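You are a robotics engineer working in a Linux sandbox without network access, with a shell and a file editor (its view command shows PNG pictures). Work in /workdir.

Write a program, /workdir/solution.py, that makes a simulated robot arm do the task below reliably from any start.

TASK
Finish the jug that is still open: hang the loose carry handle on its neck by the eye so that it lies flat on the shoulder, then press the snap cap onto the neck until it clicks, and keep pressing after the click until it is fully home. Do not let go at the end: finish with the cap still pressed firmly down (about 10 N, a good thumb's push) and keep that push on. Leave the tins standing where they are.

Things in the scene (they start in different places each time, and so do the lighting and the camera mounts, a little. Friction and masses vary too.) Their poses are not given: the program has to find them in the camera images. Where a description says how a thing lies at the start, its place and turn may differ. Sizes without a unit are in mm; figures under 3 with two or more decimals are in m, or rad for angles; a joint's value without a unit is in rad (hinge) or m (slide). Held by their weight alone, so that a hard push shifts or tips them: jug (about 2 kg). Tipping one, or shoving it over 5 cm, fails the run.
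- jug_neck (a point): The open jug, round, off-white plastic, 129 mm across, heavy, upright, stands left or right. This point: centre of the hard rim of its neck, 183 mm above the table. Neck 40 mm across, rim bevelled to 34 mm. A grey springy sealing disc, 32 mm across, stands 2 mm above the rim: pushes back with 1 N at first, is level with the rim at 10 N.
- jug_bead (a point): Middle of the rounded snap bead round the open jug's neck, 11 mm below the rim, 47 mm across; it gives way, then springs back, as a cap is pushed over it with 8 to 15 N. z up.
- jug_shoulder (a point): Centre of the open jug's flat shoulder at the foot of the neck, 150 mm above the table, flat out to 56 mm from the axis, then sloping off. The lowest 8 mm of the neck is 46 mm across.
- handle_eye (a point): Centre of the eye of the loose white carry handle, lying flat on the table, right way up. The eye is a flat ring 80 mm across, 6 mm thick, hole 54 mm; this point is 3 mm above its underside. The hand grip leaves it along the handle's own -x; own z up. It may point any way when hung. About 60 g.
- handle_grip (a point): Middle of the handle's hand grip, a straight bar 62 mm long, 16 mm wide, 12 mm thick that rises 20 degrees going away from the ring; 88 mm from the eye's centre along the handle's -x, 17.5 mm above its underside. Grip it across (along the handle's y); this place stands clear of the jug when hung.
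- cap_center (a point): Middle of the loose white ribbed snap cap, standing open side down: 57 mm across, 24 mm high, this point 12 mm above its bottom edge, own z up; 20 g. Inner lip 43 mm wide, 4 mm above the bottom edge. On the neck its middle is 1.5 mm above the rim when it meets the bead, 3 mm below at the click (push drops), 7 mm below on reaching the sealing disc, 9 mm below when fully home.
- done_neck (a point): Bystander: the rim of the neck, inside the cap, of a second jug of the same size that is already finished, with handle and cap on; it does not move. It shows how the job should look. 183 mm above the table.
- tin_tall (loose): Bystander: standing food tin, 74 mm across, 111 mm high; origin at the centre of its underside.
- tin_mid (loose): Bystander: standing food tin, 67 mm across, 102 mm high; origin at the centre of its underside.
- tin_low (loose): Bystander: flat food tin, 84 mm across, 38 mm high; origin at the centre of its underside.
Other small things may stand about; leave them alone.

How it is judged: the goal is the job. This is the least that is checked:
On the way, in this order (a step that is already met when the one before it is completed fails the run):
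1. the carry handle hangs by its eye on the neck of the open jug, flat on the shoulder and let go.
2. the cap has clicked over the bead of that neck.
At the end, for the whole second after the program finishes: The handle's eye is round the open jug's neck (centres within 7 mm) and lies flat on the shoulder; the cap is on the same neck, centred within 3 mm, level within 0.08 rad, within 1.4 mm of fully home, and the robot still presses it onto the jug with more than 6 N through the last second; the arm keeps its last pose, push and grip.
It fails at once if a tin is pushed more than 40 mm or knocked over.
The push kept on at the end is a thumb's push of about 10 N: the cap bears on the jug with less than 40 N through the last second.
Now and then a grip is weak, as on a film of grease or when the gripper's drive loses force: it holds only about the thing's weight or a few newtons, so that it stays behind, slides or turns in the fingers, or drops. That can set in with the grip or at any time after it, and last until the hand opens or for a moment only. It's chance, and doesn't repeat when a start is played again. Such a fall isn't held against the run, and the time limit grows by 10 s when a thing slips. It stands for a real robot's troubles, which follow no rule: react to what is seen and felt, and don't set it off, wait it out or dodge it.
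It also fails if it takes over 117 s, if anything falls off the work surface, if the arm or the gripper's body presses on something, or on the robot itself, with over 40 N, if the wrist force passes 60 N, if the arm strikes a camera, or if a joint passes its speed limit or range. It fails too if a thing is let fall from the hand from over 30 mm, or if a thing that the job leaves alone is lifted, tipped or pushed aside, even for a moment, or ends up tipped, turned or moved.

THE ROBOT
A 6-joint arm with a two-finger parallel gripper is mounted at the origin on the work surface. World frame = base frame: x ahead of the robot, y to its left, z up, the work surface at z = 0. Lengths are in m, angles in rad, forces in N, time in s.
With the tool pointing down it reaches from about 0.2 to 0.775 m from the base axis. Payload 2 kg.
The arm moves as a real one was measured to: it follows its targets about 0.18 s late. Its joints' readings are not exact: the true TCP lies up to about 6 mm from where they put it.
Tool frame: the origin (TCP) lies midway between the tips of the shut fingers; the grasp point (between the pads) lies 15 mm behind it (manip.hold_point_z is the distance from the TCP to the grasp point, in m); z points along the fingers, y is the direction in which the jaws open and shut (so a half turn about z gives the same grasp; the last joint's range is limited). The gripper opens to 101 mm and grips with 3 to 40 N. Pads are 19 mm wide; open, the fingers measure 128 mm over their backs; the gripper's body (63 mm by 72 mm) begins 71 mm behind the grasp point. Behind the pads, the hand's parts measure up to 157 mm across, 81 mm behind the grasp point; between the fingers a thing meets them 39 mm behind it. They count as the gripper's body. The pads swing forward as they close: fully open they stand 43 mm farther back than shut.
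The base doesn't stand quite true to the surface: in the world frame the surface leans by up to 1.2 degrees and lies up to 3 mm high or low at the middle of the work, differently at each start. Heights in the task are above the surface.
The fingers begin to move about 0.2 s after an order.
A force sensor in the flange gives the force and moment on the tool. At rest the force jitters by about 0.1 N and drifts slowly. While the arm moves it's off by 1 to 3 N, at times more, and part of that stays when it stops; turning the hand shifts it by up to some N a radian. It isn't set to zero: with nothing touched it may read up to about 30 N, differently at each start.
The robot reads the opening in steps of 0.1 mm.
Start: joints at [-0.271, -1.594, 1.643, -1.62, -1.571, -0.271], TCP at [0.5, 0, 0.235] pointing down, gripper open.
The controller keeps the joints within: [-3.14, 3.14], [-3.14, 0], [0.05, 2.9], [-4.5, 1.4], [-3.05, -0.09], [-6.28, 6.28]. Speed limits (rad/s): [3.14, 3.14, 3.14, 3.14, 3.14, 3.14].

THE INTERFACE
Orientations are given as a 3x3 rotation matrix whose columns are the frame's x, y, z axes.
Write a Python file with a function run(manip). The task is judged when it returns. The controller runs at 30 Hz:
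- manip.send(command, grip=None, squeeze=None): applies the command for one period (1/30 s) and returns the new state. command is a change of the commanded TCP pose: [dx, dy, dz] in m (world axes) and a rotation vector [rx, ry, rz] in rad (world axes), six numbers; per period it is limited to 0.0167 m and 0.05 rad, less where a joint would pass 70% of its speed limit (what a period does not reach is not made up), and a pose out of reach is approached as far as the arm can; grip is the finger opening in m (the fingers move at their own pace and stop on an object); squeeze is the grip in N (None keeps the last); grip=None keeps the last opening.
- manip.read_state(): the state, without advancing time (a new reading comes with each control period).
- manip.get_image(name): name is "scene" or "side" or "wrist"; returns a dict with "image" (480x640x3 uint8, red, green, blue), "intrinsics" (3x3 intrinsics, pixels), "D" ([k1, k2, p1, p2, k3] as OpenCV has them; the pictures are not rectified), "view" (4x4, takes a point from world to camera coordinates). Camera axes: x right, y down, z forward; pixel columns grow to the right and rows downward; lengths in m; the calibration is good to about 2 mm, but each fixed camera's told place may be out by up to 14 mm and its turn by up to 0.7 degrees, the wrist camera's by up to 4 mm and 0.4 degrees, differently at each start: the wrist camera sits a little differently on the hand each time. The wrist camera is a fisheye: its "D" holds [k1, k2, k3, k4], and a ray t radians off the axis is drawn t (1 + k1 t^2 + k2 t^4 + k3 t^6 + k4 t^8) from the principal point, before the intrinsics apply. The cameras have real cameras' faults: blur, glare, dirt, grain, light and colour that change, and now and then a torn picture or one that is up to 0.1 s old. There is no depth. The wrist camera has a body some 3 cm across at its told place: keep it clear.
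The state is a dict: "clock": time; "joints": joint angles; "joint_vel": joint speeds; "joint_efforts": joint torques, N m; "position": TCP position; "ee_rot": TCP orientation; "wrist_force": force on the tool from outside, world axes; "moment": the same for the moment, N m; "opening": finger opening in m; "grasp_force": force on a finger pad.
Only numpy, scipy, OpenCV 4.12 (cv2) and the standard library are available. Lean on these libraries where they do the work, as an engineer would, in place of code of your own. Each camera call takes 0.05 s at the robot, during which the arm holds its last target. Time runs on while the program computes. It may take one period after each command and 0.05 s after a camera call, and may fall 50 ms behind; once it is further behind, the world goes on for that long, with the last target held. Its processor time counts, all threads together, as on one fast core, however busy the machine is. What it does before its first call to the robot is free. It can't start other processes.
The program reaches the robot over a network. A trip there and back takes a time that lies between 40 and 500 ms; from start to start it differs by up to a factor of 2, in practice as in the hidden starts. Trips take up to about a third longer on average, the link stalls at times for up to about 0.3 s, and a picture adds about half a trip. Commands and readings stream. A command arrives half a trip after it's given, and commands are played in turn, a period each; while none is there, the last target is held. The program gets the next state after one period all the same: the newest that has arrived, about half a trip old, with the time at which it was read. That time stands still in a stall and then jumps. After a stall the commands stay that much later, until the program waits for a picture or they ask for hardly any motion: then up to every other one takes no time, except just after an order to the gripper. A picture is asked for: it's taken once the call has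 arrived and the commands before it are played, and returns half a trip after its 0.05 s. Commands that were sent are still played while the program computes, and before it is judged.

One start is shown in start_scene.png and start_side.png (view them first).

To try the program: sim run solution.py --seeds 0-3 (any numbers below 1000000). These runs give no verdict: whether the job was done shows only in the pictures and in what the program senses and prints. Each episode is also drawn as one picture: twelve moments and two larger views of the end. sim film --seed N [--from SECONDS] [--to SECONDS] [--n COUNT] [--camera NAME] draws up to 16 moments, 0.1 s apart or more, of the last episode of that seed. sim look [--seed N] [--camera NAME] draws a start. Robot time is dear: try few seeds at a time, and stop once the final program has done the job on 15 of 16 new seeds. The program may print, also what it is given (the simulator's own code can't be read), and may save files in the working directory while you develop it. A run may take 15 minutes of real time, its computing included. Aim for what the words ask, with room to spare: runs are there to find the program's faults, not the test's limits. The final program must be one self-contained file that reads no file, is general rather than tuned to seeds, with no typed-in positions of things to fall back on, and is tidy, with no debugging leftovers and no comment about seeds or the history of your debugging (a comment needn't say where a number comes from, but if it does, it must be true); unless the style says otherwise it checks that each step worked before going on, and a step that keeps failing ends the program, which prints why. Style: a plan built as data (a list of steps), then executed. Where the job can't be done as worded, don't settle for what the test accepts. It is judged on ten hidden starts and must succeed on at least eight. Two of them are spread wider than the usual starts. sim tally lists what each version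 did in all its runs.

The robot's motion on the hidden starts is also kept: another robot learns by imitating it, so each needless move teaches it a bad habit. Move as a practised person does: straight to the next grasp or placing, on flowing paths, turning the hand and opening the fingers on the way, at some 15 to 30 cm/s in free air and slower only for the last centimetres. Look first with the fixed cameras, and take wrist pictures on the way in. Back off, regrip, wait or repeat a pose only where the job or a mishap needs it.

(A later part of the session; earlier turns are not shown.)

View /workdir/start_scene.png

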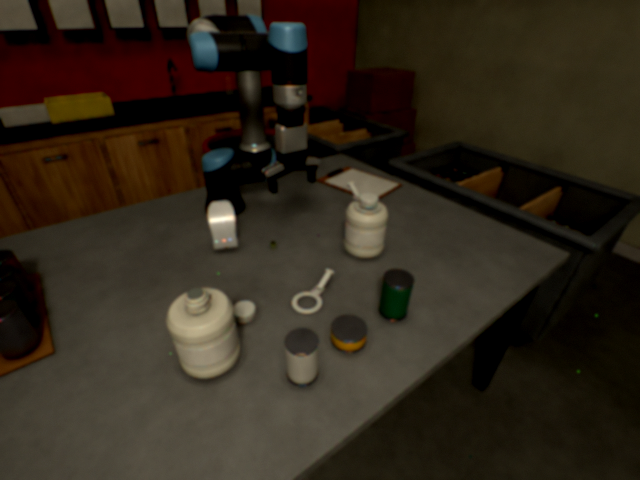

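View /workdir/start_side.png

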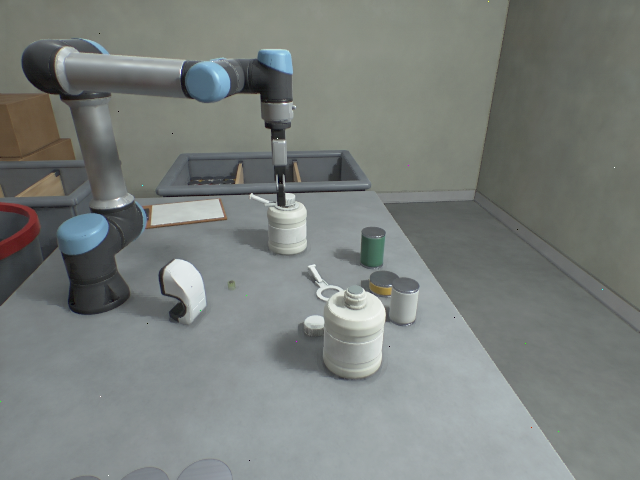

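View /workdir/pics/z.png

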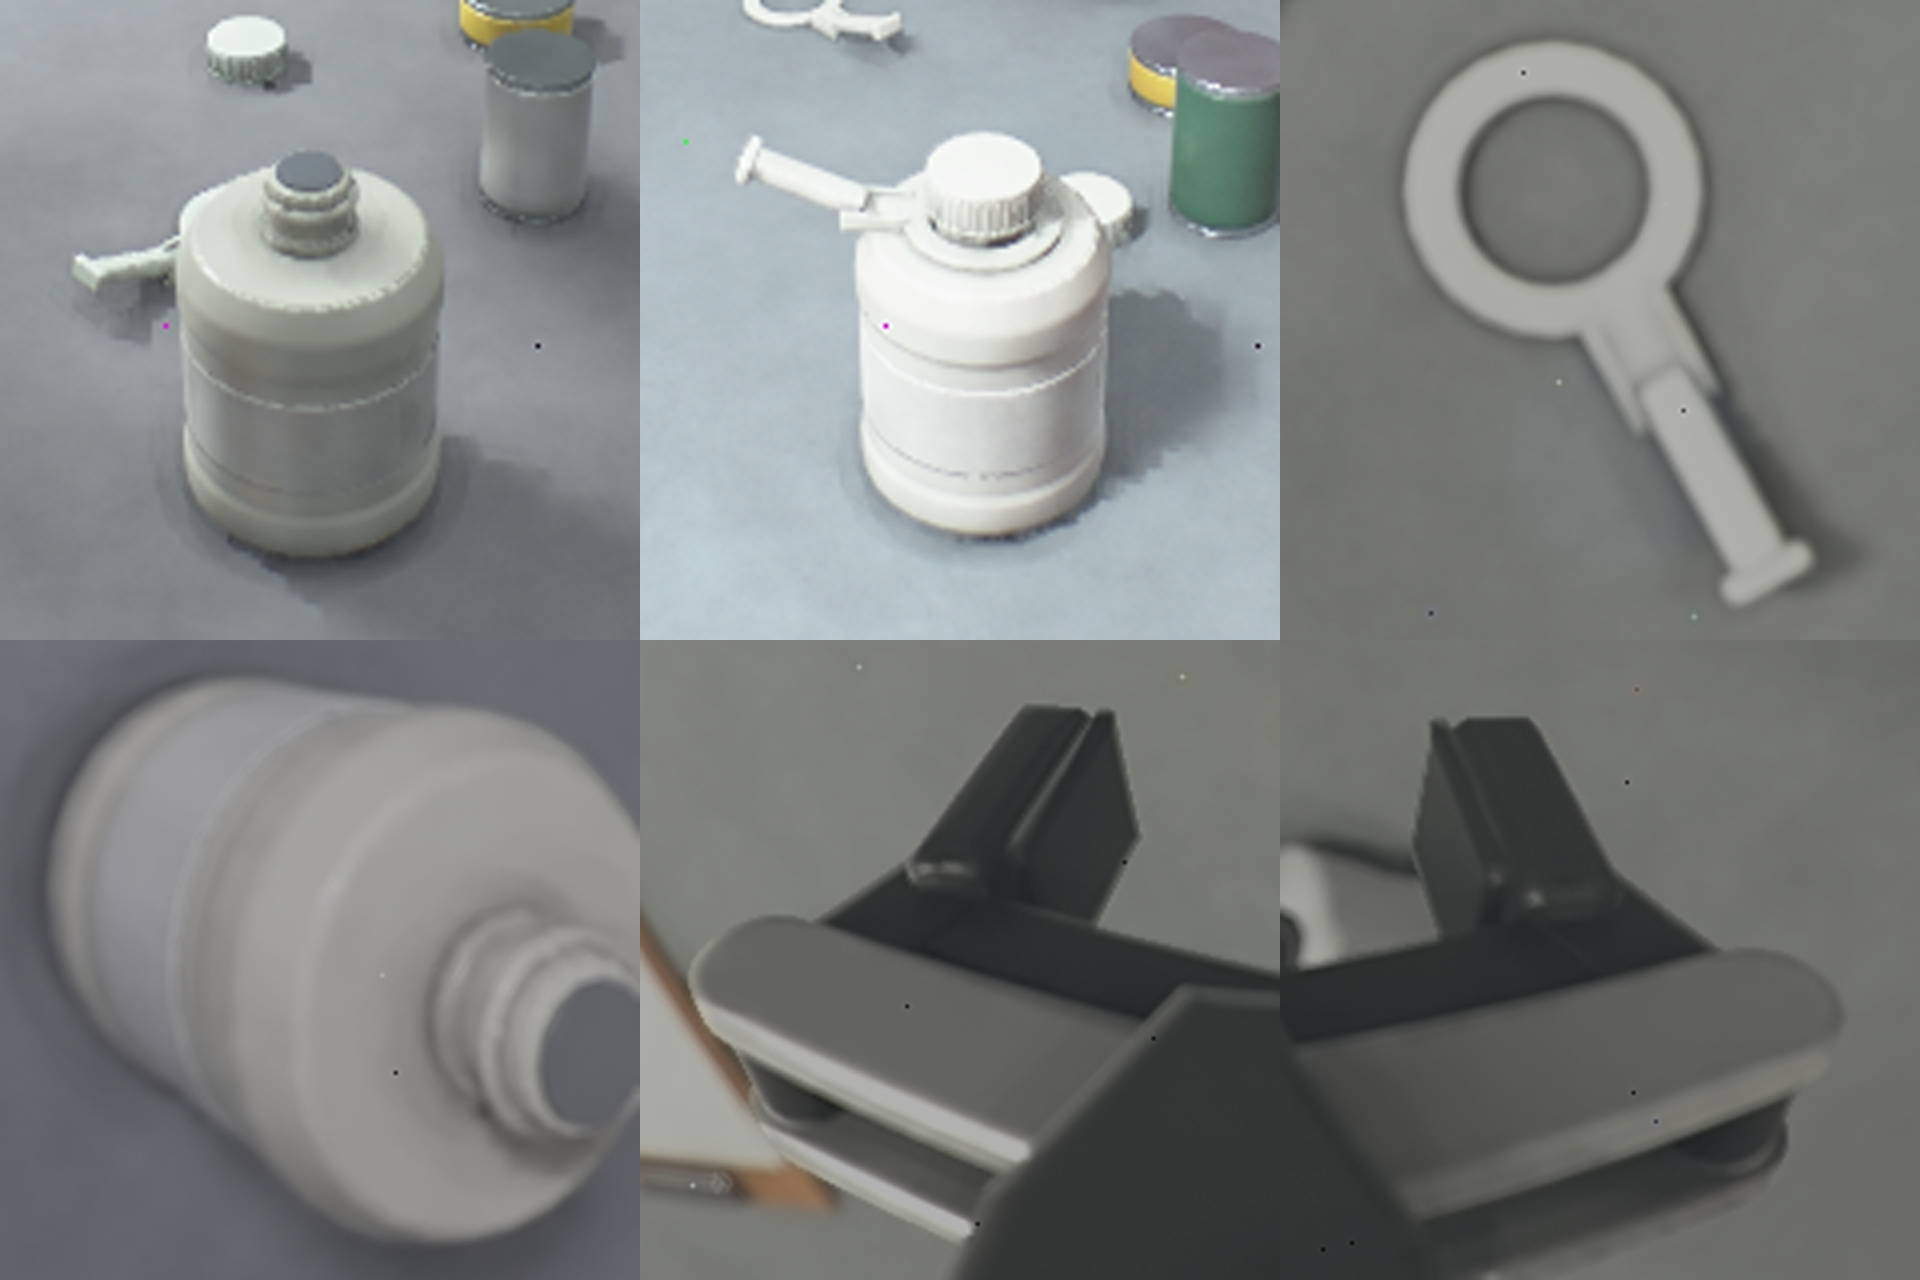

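```bash
cd /workdir; cat > vis.py <<'E'
import cv2
import numpy as np
from scipy.optimize import least_squares
from scipy.spatial.transform import Rotation

cv2.setNumThreads(1)
UP = np.array([0.0, 0.0, 1.0])


def rot_z(a):
    c, s = np.cos(a), np.sin(a)
    return np.array([[c, -s, 0], [s, c, 0], [0, 0, 1.0]])


class View:
    """One picture with its camera model and its edge fields."""

    def __init__(self, name, shot):
        self.name = name
        self.image = shot["image"]
        self.K = np.asarray(shot["intrinsics"], float)
        self.D = np.asarray(shot["D"], float)
        self.set_pose(np.linalg.inv(shot["view"]))
        clean = cv2.medianBlur(self.image, 3)
        if name == "side":
            speck = cv2.absdiff(clean, self.image).max(2, keepdims=True) > 40
            clean = np.where(speck, clean, self.image)
        blur = {"side": 0.8, "scene": 1.2, "wrist": 1.3}[name]
        self.colour = cv2.GaussianBlur(clean.astype(np.float32), (0, 0), blur)
        self.grey = cv2.cvtColor(self.colour, cv2.COLOR_RGB2GRAY)
        gx = cv2.Sobel(self.grey, cv2.CV_32F, 1, 0, scale=0.125)
        gy = cv2.Sobel(self.grey, cv2.CV_32F, 0, 1, scale=0.125)
        power = gx * gx + gy * gy
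        noise = max(0.35, 2.5 * np.sqrt(np.median(power[200:400:3, 100:540:3])))
        gain = 1 / np.sqrt(power + noise**2 + 0.5 * cv2.GaussianBlur(power, (0, 0), 2.5))
        self.edges = cv2.merge([gx * gain, gy * gain])
        self.free = np.ones(self.grey.shape, np.uint8)

    def set_pose(self, pose):
        self.pose = pose
        self.R, self.eye = pose[:3, :3], pose[:3, 3]

    def project(self, points):
        c = (points - self.eye) @ self.R
        x, y, z = c[..., 0], c[..., 1], np.maximum(c[..., 2], 1e-3)
        r = np.hypot(x, y) + 1e-12
        if self.name == "wrist":
            t = np.arctan2(r, z)
            k = self.D[:4]
        else:
            t = np.minimum(r / z, 2.0)
            k = self.D[[0, 1, 4]]
        s = t * np.polyval([*k[::-1], 1.0], t * t) / r
        return np.stack([self.K[0, 0] * x * s + self.K[0, 2], self.K[1, 1] * y * s + self.K[1, 2]], -1)

    def rays(self, pixels):
        undo = cv2.fisheye.undistortPoints if self.name == "wrist" else cv2.undistortPoints
        n = undo(np.asarray(pixels, float).reshape(-1, 1, 2), self.K, self.D).reshape(-1, 2)
        return np.c_[n, np.ones(len(n))] @ self.R.T

    def trace(self, points, tangents):
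        uv = self.project(points)
        d = self.project(points + 1e-4 * tangents) - uv
        d /= np.linalg.norm(d, axis=-1, keepdims=True) + 1e-12
        return uv, np.stack([d[..., 1], -d[..., 0]], -1)


def arc(radius, z, count, start=0.0, stop=2 * np.pi, sign=1):
    a = start + (stop - start) * (np.arange(count) + 0.5) / count
    c, s, o = np.cos(a), np.sin(a), np.zeros(count)
    return np.c_[radius * c, radius * s, o + z, -s * sign, c * sign, o]


def line(a, b, count):
    a, b = np.array(a, float), np.array(b, float)
    t = (np.arange(count)[:, None] + 0.5) / count
    return np.c_[a + t * (b - a), np.tile((b - a) / np.linalg.norm(b - a), (count, 1))]


def flanks(radius, z0, z1, count):
    return np.r_[line((0, radius, z0), (0, radius, z1), count), line((0, -radius, z1), (0, -radius, z0), count)]


def can(radius, z0, z1, count, side):
    h = np.pi / 2
    return np.r_[arc(radius, z1, count, h, 3 * h), arc(radius, z0, count, -h, h), flanks(radius, z0, z1, side)]


def facing(shape, places, eye):
    d = eye[:2] - places[..., :2]
    return placed(shape, places, np.arctan2(d[..., 1], d[..., 0]))


def placed(shape, places, yaw):
    c, s = np.cos(yaw)[..., None], np.sin(yaw)[..., None]
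    def turn(v):
        x, y = c * v[:, 0] - s * v[:, 1], s * v[:, 0] + c * v[:, 1]
        return np.stack([x, y, np.broadcast_to(v[:, 2], x.shape)], -1)
    return turn(shape[:, :3]) + places[..., None, :], turn(shape[:, 3:])
E
cat > t1.py <<'E'
from vis import *
import pickle
def L(s,c): return View(c,pickle.load(open(f'data/st{s}.pkl','rb'))[c])
def hit(v,px,z):
    r=v.rays([px])[0]; return v.eye+r*(z-v.eye[2])/r[2]
# rectify handle
out=[]
for s,e,t in[(2,(377,113),(437,221)),(4,(429,81),(309,45))]:
    v=L(s,'wrist'); c=hit(v,e,.006); q=hit(v,t,.034); yaw=np.arctan2(*(c-q)[1::-1]);print(c,np.linalg.norm((c-q)[:2]))
    X,Y=np.meshgrid(np.arange(-140,50,.2),np.arange(-45,45,.2))
    Z=np.where(X<-60,23.9+np.tan(.349)*(-X-88),6)
    P=np.stack([X,Y,Z],-1)/1000@rot_z(yaw).T+[c[0],c[1],0]
    uv=v.project(P).astype(np.float32)
    im=cv2.remap(v.image[...,::-1].copy(),uv,None,cv2.INTER_CUBIC)
    im[::50,::5]=(0,0,255) ; im[::5,::50]=(0,0,255)
    out.append(im)
# jug profile
o2=[]
for s,b in [(1,(333,397)),(8,(320,393))]:
    v=L(s,'side'); c=hit(v,b,.003); d=v.eye-c; d[2]=0; d/=np.linalg.norm(d); c=c-d*.061; c[2]=0;print(c)
    im=cv2.resize(v.image[...,::-1],None,fx=5,fy=5,interpolation=cv2.INTER_CUBIC)
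    for r,z in[(.061,.003),(.0645,.012),(.0645,.135),(.056,.15),(.016,.185),(.0285,.186)]:
        for p in v.project(arc(r,z,40)[:,:3]+c): cv2.circle(im,tuple(np.round(p*5+2).astype(int)),1,(0,0,255),-1)
    o2.append(im[(b[1]-130)*5:(b[1]+10)*5,(b[0]-47)*5:(b[0]+48)*5])
cv2.imwrite('pics/z.png',np.vstack(out+[np.hstack(o2)]))
E
python3 t1.py
```

View /workdir/pics/z.png

```text
[ 0.55295933 -0.06649505  0.006     ] 0.11622770275249668
[ 0.58673683 -0.1167259   0.006     ] 0.11795955506886298
[ 0.57990308 -0.38463028  0.        ]
[ 0.56975638 -0.36421833  0.        ]
```

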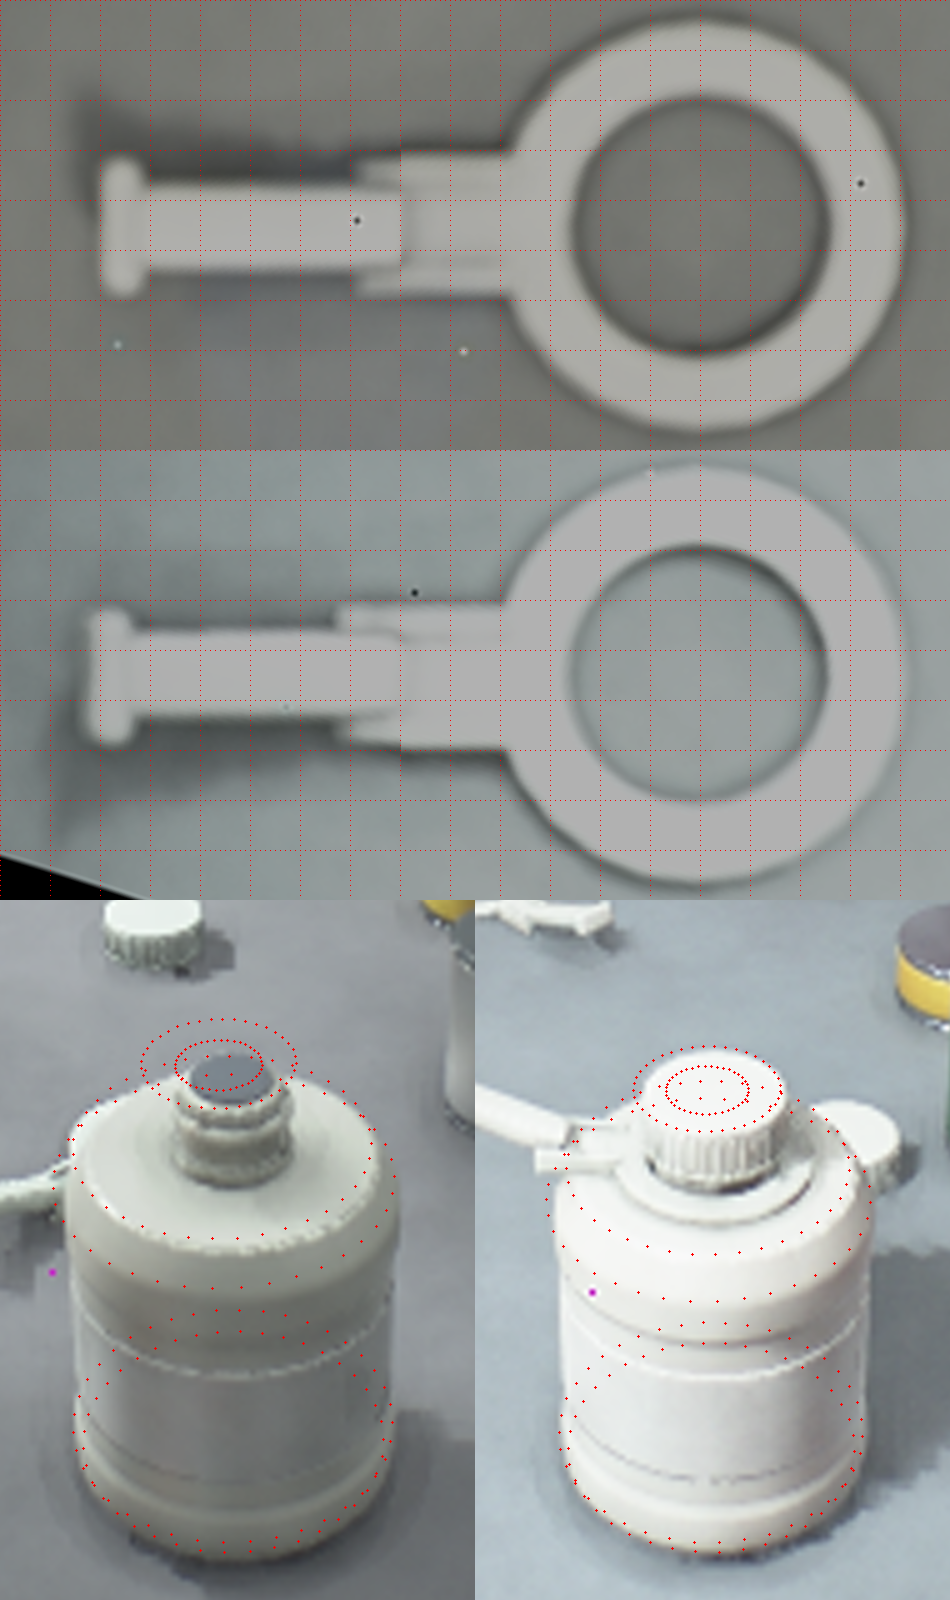

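```bash
cd /workdir; cat >> vis.py <<'E'


H = np.pi / 2
RIM_Z, DISC_Z, SHOULDER_Z = 0.183, 0.185, 0.150


def bar_top(x):
    return 0.0225 + np.tan(np.radians(20)) * (-x - 0.088)


def rail(x0, x1, y, z0, z1, count):
    return np.r_[line((x1, y, z1), (x0, y, z0), count), line((x0, -y, z0), (x1, -y, z1), count)]


RING = np.r_[arc(0.040, 0.005, 22, -2.7, 2.7), arc(0.027, 0.005, 18, sign=-1)]
STEM = np.r_[rail(-0.064, -0.040, 0.0135, 0.005, 0.005, 3),
             rail(-0.110, -0.072, 0.008, bar_top(-0.110), bar_top(-0.072), 6),
             line((-0.120, 0.011, 0.031), (-0.120, -0.011, 0.031), 3)]
HANDLE = np.r_[RING, STEM]
JUG = np.r_[arc(0.062, 0.004, 16, -H, H), flanks(0.0635, 0.015, 0.135, 10),
            arc(0.057, 0.149, 4, H, H + 0.9), arc(0.057, 0.149, 4, -H - 0.9, -H)]
CAP = can(0.028, 0.001, 0.023, 12, 1)
DISC = arc(0.016, DISC_Z, 16, sign=-1)
TINS = [(0.037, 0.111), (0.0335, 0.102), (0.042, 0.038)]

CELL, COARSE = 0.003, 8
GRID_X, GRID_Y = 0.2 + CELL * np.arange(256), -0.6 + CELL * np.arange(400)
GRID = np.stack(np.meshgrid(GRID_X, GRID_Y, indexing="ij"), -1)


def sample(field, uv):
    flat = uv.reshape(-1, uv.shape[-2], 2).astype(np.float32)
    out = cv2.remap(field, flat, None, cv2.INTER_LINEAR)
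    return out.reshape(uv.shape[:-1] + field.shape[2:])


def agreement(along, signed):
    return along * np.abs(along) if signed else along * along


def score_map(view, shape, signed):
    nodes = GRID.reshape(len(GRID_X) // COARSE, COARSE, -1, COARSE, 2).mean((1, 3))
    uv, normal = view.trace(*facing(shape, np.dstack([nodes, np.zeros(nodes.shape[:2])]), view.eye))
    uv, normal = uv.astype(np.float32), normal.astype(np.float32)
    size, total = GRID.shape[1::-1], np.zeros(GRID.shape[:2], np.float32)
    edges = view.edges * view.free[..., None]
    for i in range(len(shape)):
        g = cv2.remap(edges, cv2.resize(uv[:, :, i], size), None, cv2.INTER_LINEAR)
        n = cv2.resize(normal[:, :, i], size)
        along, across = g[..., 0] * n[..., 0] + g[..., 1] * n[..., 1], g[..., 0] * n[..., 1] - g[..., 1] * n[..., 0]
        total += agreement(along, signed) - (0 if signed else across * across)
    return total / len(shape)
E
cat > t2.py <<'E'
from vis import *
import pickle,time,sys
rows=[]
for s in map(int,sys.argv[1:]):
    d=pickle.load(open(f'data/st{s}.pkl','rb'));t=time.time()
    V=[View(c,d[c]) for c in('side','scene','wrist')]
    row=[]
    for sh,sg in((JUG,1),(RING,1),(CAP,1),(np.r_[can(.037,0,.111,10,8),arc(.037,.111,8,-H,H)],0)):
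        ms=[score_map(v,sh,sg) for v in V]
        row.append(np.clip(np.dstack(ms)[::-1,::-1]*400,0,255).astype(np.uint8))
    print(time.time()-t)
    rows.append(np.hstack(row))
cv2.imwrite('pics/z.png',np.vstack(rows))
E
python3 t2.py 0 1 6 8 21
```

View /workdir/pics/z.png

```text
0.9384443759918213
0.9109339714050293
0.903357744216919
0.9185705184936523
0.9210338592529297
```

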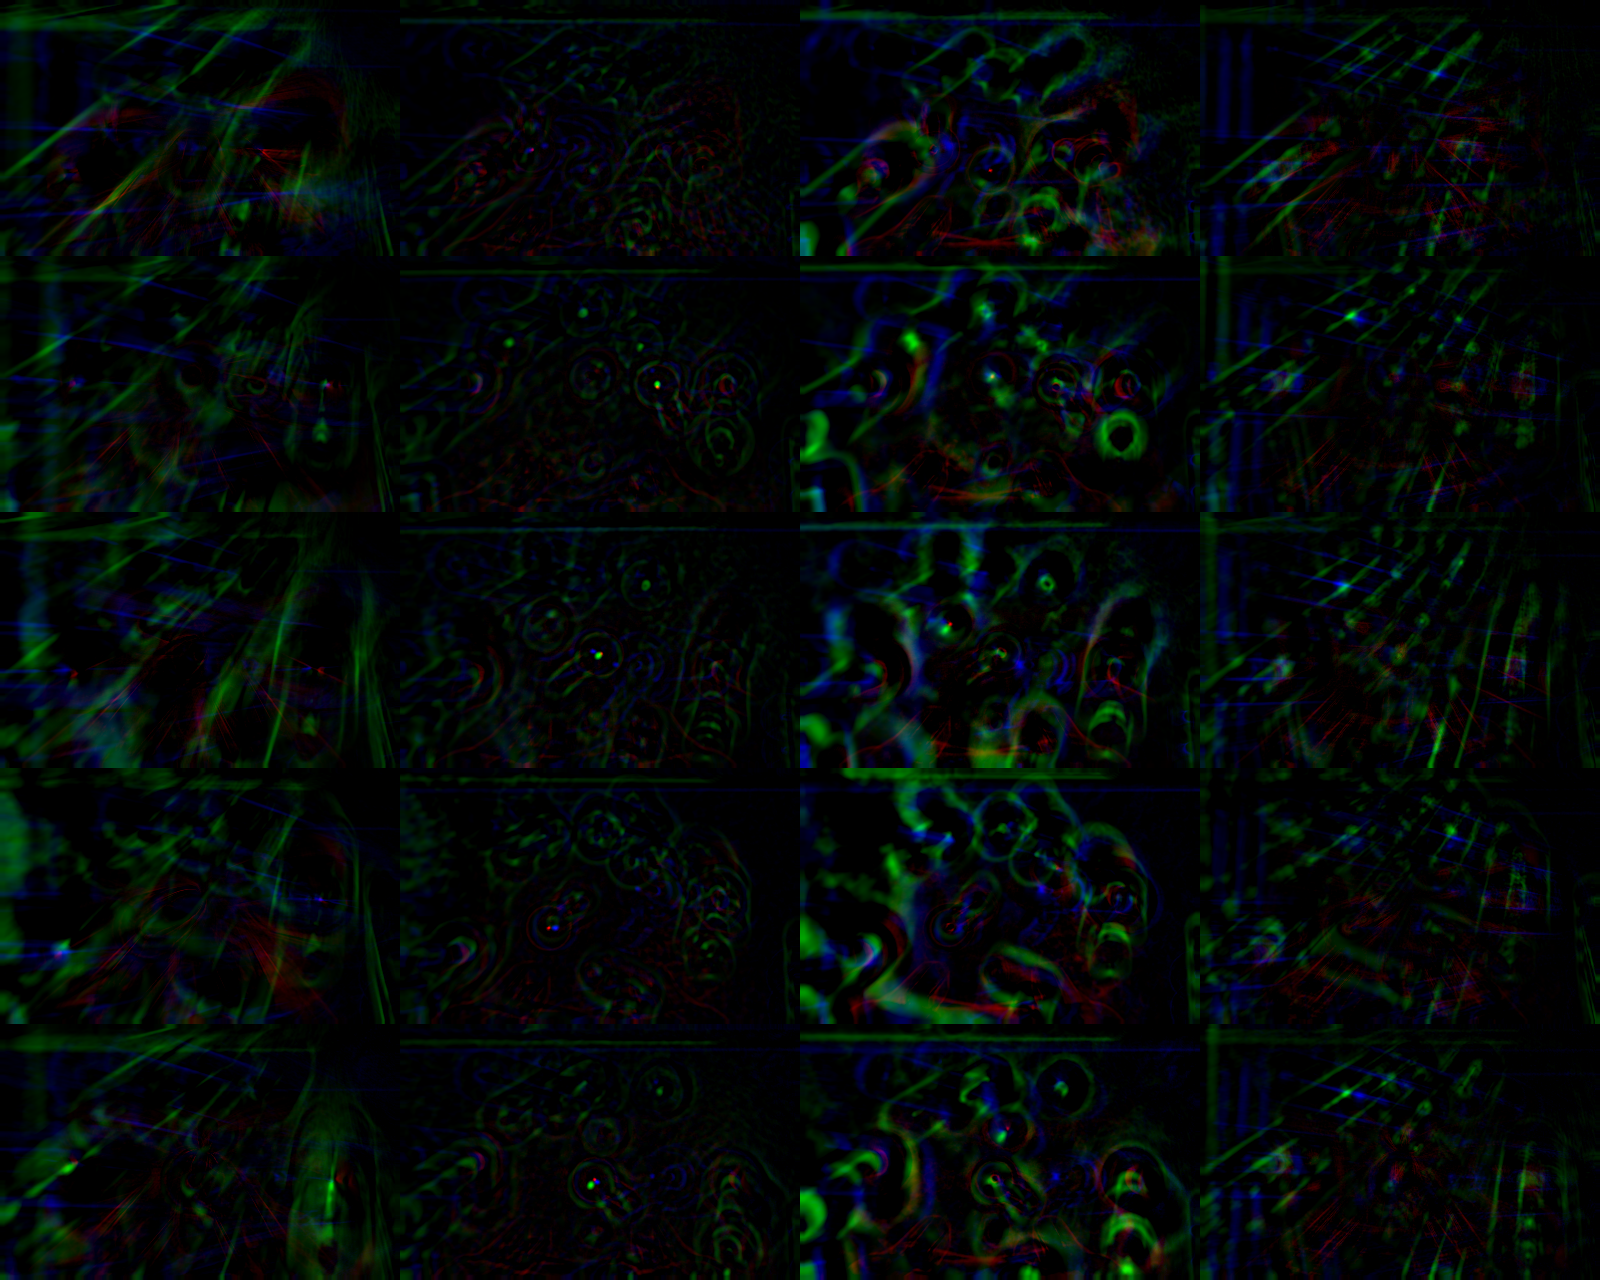

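```bash
cd /workdir; python3 - <<'E'
s=open('vis.py').read()
a=s.index("        gx = cv2.Sobel(self.grey");b=s.index("    def set_pose")
s=s[:a]+'''        self.blur = blur
        self.free = np.ones(self.grey.shape, np.uint8)

    @cached_property
    def bright_edges(self):
        """Gradient direction, near unit length on crisp edges and near zero on soft shading."""
        gx, gy, power, weight = self._gradient(self.grey[..., None])
        gain = np.sqrt(weight / (power + 1e-6))
        return cv2.merge([gx[..., 0] * gain, gy[..., 0] * gain])

    @cached_property
    def colour_edges(self):
        """As bright_edges, but over all channels and at twice the angle, so without a sign."""
        mix = np.float32([[0.3, 0.59, 0.11], [0.7, 0.7, -1.4], [1, -1, 0]])
        gx, gy, power, weight = self._gradient(cv2.transform(self.colour, mix))
        gain = weight / (power + 1e-6)
        return cv2.merge([channel_dot(gx - gy, gx + gy) * gain, 2 * channel_dot(gx, gy) * gain])

    def _gradient(self, image):
        gx, gy = (cv2.Sobel(image, cv2.CV_32F, i, 1 - i, scale=0.125).reshape(image.shape) for i in (1, 0))
        sx, sy = (cv2.GaussianBlur(g, (0, 0), 3.0).reshape(image.shape) for g in (gx, gy))
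        power = channel_dot(gx, gx) + channel_dot(gy, gy)
        crisp = np.maximum(power - 1.2 * (channel_dot(sx, sx) + channel_dot(sy, sy)), 0)
        noise = max(0.1, 5 * float(np.median(power[200:400:3, 100:540:3])))
        return gx, gy, power, crisp / (crisp + noise + 0.3 * cv2.GaussianBlur(power, (0, 0), 2.5))

'''+s[b:]
s=s.replace("import cv2\n","from functools import cached_property\n\nimport cv2\n",1)
s=s.replace("class View:",'''def channel_dot(a, b):
    return np.einsum("...i,...i", a, b)


class View:''')
a=s.index("def sample(")
s=s[:a]+'''def sample(field, uv):
    flat = uv.reshape(-1, uv.shape[-2], 2).astype(np.float32)
    out = cv2.remap(field, flat, None, cv2.INTER_LINEAR)
    return out.reshape(uv.shape[:-1] + field.shape[2:])


def edge_field(view, normal, signed):
    if signed:
        return view.bright_edges * view.free[..., None], normal.astype(np.float32)
    x, y = normal[..., 0], normal[..., 1]
    return view.colour_edges * view.free[..., None], np.stack([x * x - y * y, 2 * x * y], -1).astype(np.float32)


def agreement(g, n, signed):
    along = g[..., 0] * n[..., 0] + g[..., 1] * n[..., 1]
    if signed:
        along = np.maximum(along, 0) ** 2 - 0.5 * np.abs(g[..., 0] * n[..., 1] - g[..., 1] * n[..., 0]) ** 2
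    return along


def scores(view, points, tangents, signed):
    uv, normal = view.trace(points, tangents)
    field, normal = edge_field(view, normal, signed)
    return agreement(sample(field, uv), normal, signed).mean(-1)


def score_map(view, shape, signed):
    nodes = GRID.reshape(len(GRID_X) // COARSE, COARSE, -1, COARSE, 3).mean((1, 3))
    uv, normal = view.trace(*facing(shape, nodes, view.eye))
    field, normal = edge_field(view, normal, signed)
    uv = uv.astype(np.float32)
    size, total = GRID.shape[1::-1], np.zeros(GRID.shape[:2], np.float32)
    for i in range(len(shape)):
        g = cv2.remap(field, cv2.resize(uv[:, :, i], size), None, cv2.INTER_LINEAR)
        total += agreement(g, cv2.resize(normal[:, :, i], size), signed)
    return total / len(shape)


def fuse(maps, slack=0.012):
    k = 2 * round(slack / CELL) + 1
    kernel = cv2.getStructuringElement(cv2.MORPH_ELLIPSE, (k, k))
    return sum(0.8 * cv2.dilate(np.maximum(m, 0), kernel) ** 2 + 0.2 * np.maximum(cv2.GaussianBlur(m, (0, 0), 1), 0) ** 2 for m in maps)


def away(place, radius):
    return np.hypot(GRID[..., 0] - place[0], GRID[..., 1] - place[1]) > radius


def peak(score, allowed):
    i = np.unravel_index(np.argmax(np.where(allowed, score, -1)), score.shape)
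    return GRID[i].copy(), float(score[i])


def cover(view, place, radius, z0, z1):
    uv = view.project(np.r_[arc(radius, z0, 16), arc(radius, z1, 16)][:, :3] + place)
    cv2.fillConvexPoly(view.free, cv2.convexHull(uv.round().astype(np.int32)), 0)
'''
s=s.replace('GRID = np.stack(np.meshgrid(GRID_X, GRID_Y, indexing="ij"), -1)','GRID = np.stack(np.meshgrid(GRID_X, GRID_Y, [0.0], indexing="ij"), -1)[:, :, 0]')
s=s.replace('0.2 + CELL * np.arange(256), -0.6 + CELL * np.arange(400)','0.25 + CELL * np.arange(224), -0.54 + CELL * np.arange(360)')
open('vis.py','w').write(s)
E
cat > t2.py <<'E'
from vis import *
import pickle,time,sys
np.set_printoptions(precision=2,suppress=True,linewidth=200)
for s in range(24):
    d=pickle.load(open(f'data/st{s}.pkl','rb'));t=time.time()
    V=[View(c,d[c]) for c in('side','scene','wrist')]
    ok=np.ones(GRID.shape[:2],bool);out=f'{s:2d}'
    def top(ms,n,rad,ok):
        f=fuse(ms);o='';r=[]
        for k in range(n):
            p,sc=peak(f,ok);ok=ok&away(p,rad);r.append(p)
            o+=f' ({p[0]:.2f},{p[1]:+.2f}) {sc:.2f} {np.array([m[~away(p,.014)].max() for m in ms])}'
        return o,r
    ms=[score_map(v,JUG,0) for v in V]
    o,J=top(ms,3,.15,ok);print(s,'jug',o)
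    for p in J[:2]:
        ok&=away(p,.09)
        for v,m in zip(V,ms):
            q,_=peak(m,~away(p,.015)); cover(v,q,.064,0,.15);cover(v,q,.032,.15,.188)
    o,R=top([score_map(v,RING,1) for v in V],2,.05,ok);print('      ring',o)
    o,C=top([score_map(v,CAP,1) for v in V],2,.05,ok&away(R[0],.05));print('      cap ',o)
E
python3 t2.py
```

```text
0 jug  (0.50,-0.19) 0.50 [0.6  0.31 0.39] (0.45,+0.37) 0.49 [0.57 0.36 0.32] (0.58,+0.29) 0.10 [0.31 0.   0.09]
      ring  (0.52,+0.20) 0.16 [0.22 0.04 0.37] (0.45,+0.03) 0.09 [0.08 0.24 0.18]
      cap   (0.45,+0.03) 0.31 [ 0.07 -0.02  0.6 ] (0.79,+0.06) 0.10 [0.32 0.05 0.  ]
1 jug  (0.58,-0.39) 0.55 [0.64 0.39 0.24] (0.59,+0.37) 0.53 [0.56 0.46 0.21] (0.72,+0.28) 0.10 [0.33 0.11 0.02]
      ring  (0.58,-0.17) 0.98 [0.   0.76 0.74] (0.71,+0.27) 0.10 [0.12 0.3  0.  ]
      cap   (0.60,+0.02) 0.42 [0.41 0.37 0.43] (0.72,+0.27) 0.23 [-0.01  0.48  0.  ]
2 jug  (0.65,-0.29) 0.68 [0.55 0.61 0.29] (0.54,+0.38) 0.45 [0.64 0.33 0.05] (0.27,-0.08) 0.09 [0.17 0.25 0.08]
      ring  (0.56,-0.05) 1.16 [0.43 0.78 0.75] (0.82,+0.34) 0.16 [0.41 0.02 0.  ]
      cap   (0.63,+0.06) 0.62 [0.36 0.43 0.66] (0.89,+0.19) 0.34 [0.59 0.03 0.  ]
3 jug  (0.54,-0.22) 0.70 [0.39 0.65 0.44] (0.43,+0.35) 0.43 [0.41 0.46 0.33] (0.72,+0.16) 0.13 [0.21 0.31 0.01]
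      ring  (0.45,+0.16) 0.91 [0.64 0.52 0.71] (0.87,+0.16) 0.18 [0.44 0.01 0.  ]
      cap   (0.64,+0.02) 0.42 [0.14 0.54 0.39] (0.83,-0.15) 0.28 [0.53 0.14 0.  ]
4 jug  (0.54,-0.33) 0.48 [0.46 0.49 0.31] (0.51,+0.42) 0.34 [0.39 0.5  0.1 ] (0.27,-0.09) 0.13 [0.17 0.33 0.03]
      ring  (0.57,-0.12) 0.75 [0.   0.74 0.62] (0.59,+0.20) 0.09 [0.22 0.22 0.02]
      cap   (0.61,+0.17) 0.49 [0.4  0.37 0.55] (0.79,-0.14) 0.18 [0.25 0.39 0.  ]
5 jug  (0.48,-0.30) 0.64 [0.58 0.4  0.49] (0.62,+0.29) 0.39 [0.46 0.34 0.31] (0.72,+0.18) 0.08 [0.29 0.04 0.11]
      ring  (0.61,+0.02) 1.07 [0.73 0.71 0.49] (0.73,+0.03) 0.07 [0.17 0.2  0.  ]
      cap   (0.54,-0.11) 0.50 [0.   0.47 0.6 ] (0.76,+0.08) 0.24 [0.49 0.12 0.  ]
6 jug  (0.50,-0.34) 0.54 [0.62 0.42 0.27] (0.48,+0.39) 0.43 [0.64 0.36 0.14] (0.31,-0.10) 0.09 [0.14 0.26 0.11]
      ring  (0.54,+0.01) 1.00 [0.63 0.76 0.54] (0.65,+0.15) 0.11 [0.21 0.25 0.13]
      cap   (0.63,+0.16) 0.63 [0.4  0.55 0.56] (0.76,-0.13) 0.15 [0.23 0.34 0.  ]
7 jug  (0.43,-0.32) 0.91 [0.66 0.65 0.4 ] (0.54,+0.42) 0.56 [0.55 0.56 0.07] (0.72,-0.13) 0.08 [0.22 0.22 0.01]
      ring  (0.47,+0.00) 1.08 [0.56 0.7  0.69] (0.68,-0.07) 0.10 [0.17 0.27 0.02]
      cap   (0.62,-0.18) 0.69 [0.56 0.53 0.49] (0.70,-0.07) 0.18 [0.2  0.42 0.  ]
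8 jug  (0.42,+0.41) 0.59 [0.61 0.49 0.24] (0.57,-0.36) 0.54 [0.68 0.36 0.21] (0.78,+0.17) 0.08 [0.26 0.17 0.  ]
      ring  (0.49,+0.14) 0.90 [0.74 0.08 0.74] (0.69,+0.26) 0.06 [0.02 0.26 0.  ]
      cap   (0.75,+0.15) 0.28 [0.49 0.23 0.  ] (0.78,+0.24) 0.23 [0.41 0.31 0.  ]
9 jug  (0.50,+0.31) 0.60 [0.58 0.46 0.39] (0.66,-0.20) 0.47 [0.52 0.41 0.27] (0.77,+0.04) 0.07 [0.12 0.25 0.  ]
      ring  (0.41,-0.12) 1.05 [0.77 0.35 0.74] (0.48,+0.00) 0.13 [0.27 0.23 0.15]
      cap   (0.47,+0.02) 0.45 [0.42 0.24 0.55] (0.81,+0.12) 0.13 [0.35 0.12 0.  ]
10 jug  (0.55,+0.22) 0.55 [0.52 0.56 0.18] (0.57,-0.39) 0.52 [0.56 0.47 0.22] (0.68,+0.14) 0.08 [0.26 0.06 0.16]
      ring  (0.49,-0.15) 1.04 [0.38 0.77 0.69] (0.28,-0.11) 0.06 [0.07 0.21 0.13]
      cap   (0.69,+0.21) 0.29 [0.42 0.39 0.02] (0.71,+0.26) 0.21 [0.29 0.42 0.01]
11 jug  (0.59,+0.22) 0.71 [0.6  0.57 0.39] (0.59,-0.23) 0.68 [0.59 0.56 0.37] (0.27,-0.10) 0.10 [0.21 0.25 0.07]
      ring  (0.41,-0.11) 0.94 [0.74 0.31 0.7 ] (0.72,-0.17) 0.08 [0.13 0.26 0.  ]
      cap   (0.49,+0.04) 0.48 [0.14 0.4  0.63] (0.51,+0.08) 0.16 [0.41 0.04 0.03]
12 jug  (0.62,-0.24) 0.74 [0.72 0.57 0.24] (0.42,+0.34) 0.54 [0.64 0.29 0.42] (0.81,-0.07) 0.12 [0.27 0.28 0.  ]
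      ring  (0.58,-0.02) 0.29 [0.42 0.38 0.26] (0.81,-0.08) 0.10 [0.22 0.26 0.  ]
      cap   (0.50,-0.17) 0.57 [0.71 0.   0.44] (0.79,+0.03) 0.25 [0.43 0.33 0.  ]
13 jug  (0.52,-0.35) 0.75 [0.67 0.55 0.26] (0.55,+0.25) 0.62 [0.61 0.4  0.4 ] (0.78,-0.17) 0.11 [0.33 0.11 0.  ]
      ring  (0.49,+0.00) 0.99 [0.8  0.51 0.53] (0.84,+0.11) 0.20 [0.46 0.05 0.  ]
      cap   (0.55,-0.17) 0.55 [0.   0.54 0.62] (0.76,+0.22) 0.34 [0.59 0.05 0.  ]
14 jug  (0.63,-0.24) 0.69 [0.67 0.53 0.26] (0.61,+0.34) 0.50 [0.54 0.46 0.27] (0.78,+0.22) 0.11 [0.31 0.15 0.  ]
      ring  (0.47,+0.11) 1.18 [0.77 0.55 0.75] (0.74,+0.23) 0.06 [ 0.25 -0.02  0.  ]
      cap   (0.67,-0.11) 0.32 [0.   0.57 0.25] (0.77,-0.02) 0.20 [0.21 0.42 0.  ]
15 jug  (0.53,+0.30) 0.96 [0.68 0.65 0.37] (0.51,-0.42) 0.57 [0.56 0.54 0.22] (0.27,-0.14) 0.11 [0.16 0.29 0.09]
      ring  (0.47,-0.18) 0.92 [0.31 0.75 0.63] (0.76,-0.11) 0.09 [0.08 0.31 0.  ]
      cap   (0.70,+0.11) 0.51 [0.55 0.49 0.  ] (0.78,+0.19) 0.38 [0.44 0.45 0.  ]
16 jug  (0.45,-0.25) 0.83 [0.63 0.62 0.39] (0.62,+0.33) 0.70 [0.61 0.55 0.31] (0.26,-0.08) 0.12 [0.2  0.3  0.05]
      ring  (0.63,+0.18) 1.32 [0.71 0.72 0.72] (0.72,+0.08) 0.10 [0.12 0.31 0.  ]
      cap   (0.54,-0.03) 0.55 [0.51 0.42 0.43] (0.77,+0.15) 0.17 [0.11 0.41 0.  ]
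17 jug  (0.43,-0.33) 0.57 [0.36 0.6  0.4 ] (0.59,+0.34) 0.55 [0.47 0.57 0.23] (0.26,-0.14) 0.07 [0.12 0.25 0.02]
      ring  (0.49,+0.07) 1.29 [0.77 0.61 0.74] (0.70,-0.14) 0.10 [0.22 0.25 0.01]
      cap   (0.69,-0.11) 0.26 [0.37 0.4  0.  ] (0.68,+0.21) 0.16 [-0.02  0.41  0.01]
18 jug  (0.48,-0.35) 0.67 [0.64 0.55 0.27] (0.44,+0.38) 0.44 [0.61 0.34 0.19] (0.33,-0.10) 0.09 [0.06 0.26 0.14]
      ring  (0.57,-0.01) 0.97 [0.83 0.71 0.12] (0.75,-0.04) 0.09 [0.14 0.27 0.  ]
      cap   (0.45,+0.15) 0.49 [0.54 0.39 0.36] (0.67,+0.04) 0.17 [0.03 0.42 0.02]
19 jug  (0.51,-0.27) 0.83 [0.64 0.62 0.41] (0.51,+0.22) 0.82 [0.72 0.48 0.41] (0.26,-0.09) 0.09 [0.2  0.23 0.01]
      ring  (0.49,+0.04) 0.60 [0.28 0.46 0.65] (0.72,+0.17) 0.06 [0.07 0.25 0.01]
      cap   (0.65,+0.10) 0.73 [0.7  0.49 0.34] (0.73,+0.02) 0.24 [0.46 0.32 0.  ]
20 jug  (0.56,-0.26) 0.78 [0.69 0.52 0.34] (0.45,+0.29) 0.69 [0.6  0.51 0.41] (0.26,-0.09) 0.12 [0.24 0.3  0.04]
      ring  (0.60,+0.05) 0.98 [0.05 0.75 0.74] (0.80,+0.00) 0.07 [0.15 0.24 0.  ]
      cap   (0.73,+0.10) 0.29 [0.48 0.28 0.  ] (0.65,-0.16) 0.26 [0.19 0.39 0.34]
21 jug  (0.54,+0.38) 0.43 [0.3  0.6  0.16] (0.49,-0.40) 0.30 [0.26 0.49 0.19] (0.77,+0.03) 0.09 [0.2  0.24 0.  ]
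      ring  (0.49,+0.02) 1.26 [0.73 0.74 0.68] (0.78,-0.18) 0.08 [0.27 0.15 0.  ]
      cap   (0.64,-0.02) 0.40 [0.39 0.44 0.37] (0.79,-0.18) 0.13 [0.28 0.24 0.  ]
22 jug  (0.64,-0.21) 0.71 [0.57 0.62 0.28] (0.64,+0.31) 0.46 [0.49 0.45 0.25] (0.77,+0.08) 0.12 [0.32 0.17 0.  ]
      ring  (0.47,-0.23) 0.97 [0.8  0.25 0.7 ] (0.57,+0.14) 0.12 [0.27 0.23 0.11]
      cap   (0.58,+0.14) 0.61 [0.39 0.63 0.44] (0.79,-0.10) 0.29 [0.54 0.31 0.  ]
23 jug  (0.61,+0.29) 0.82 [0.65 0.65 0.36] (0.52,-0.37) 0.79 [0.6  0.71 0.22] (0.69,+0.05) 0.13 [0.33 0.2  0.03]
      ring  (0.50,-0.18) 0.78 [0.06 0.82 0.49] (0.47,+0.21) 0.13 [0.24 0.21 0.22]
      cap   (0.47,+0.20) 0.80 [0.46 0.64 0.56] (0.78,-0.15) 0.36 [0.31 0.54 0.  ]
```

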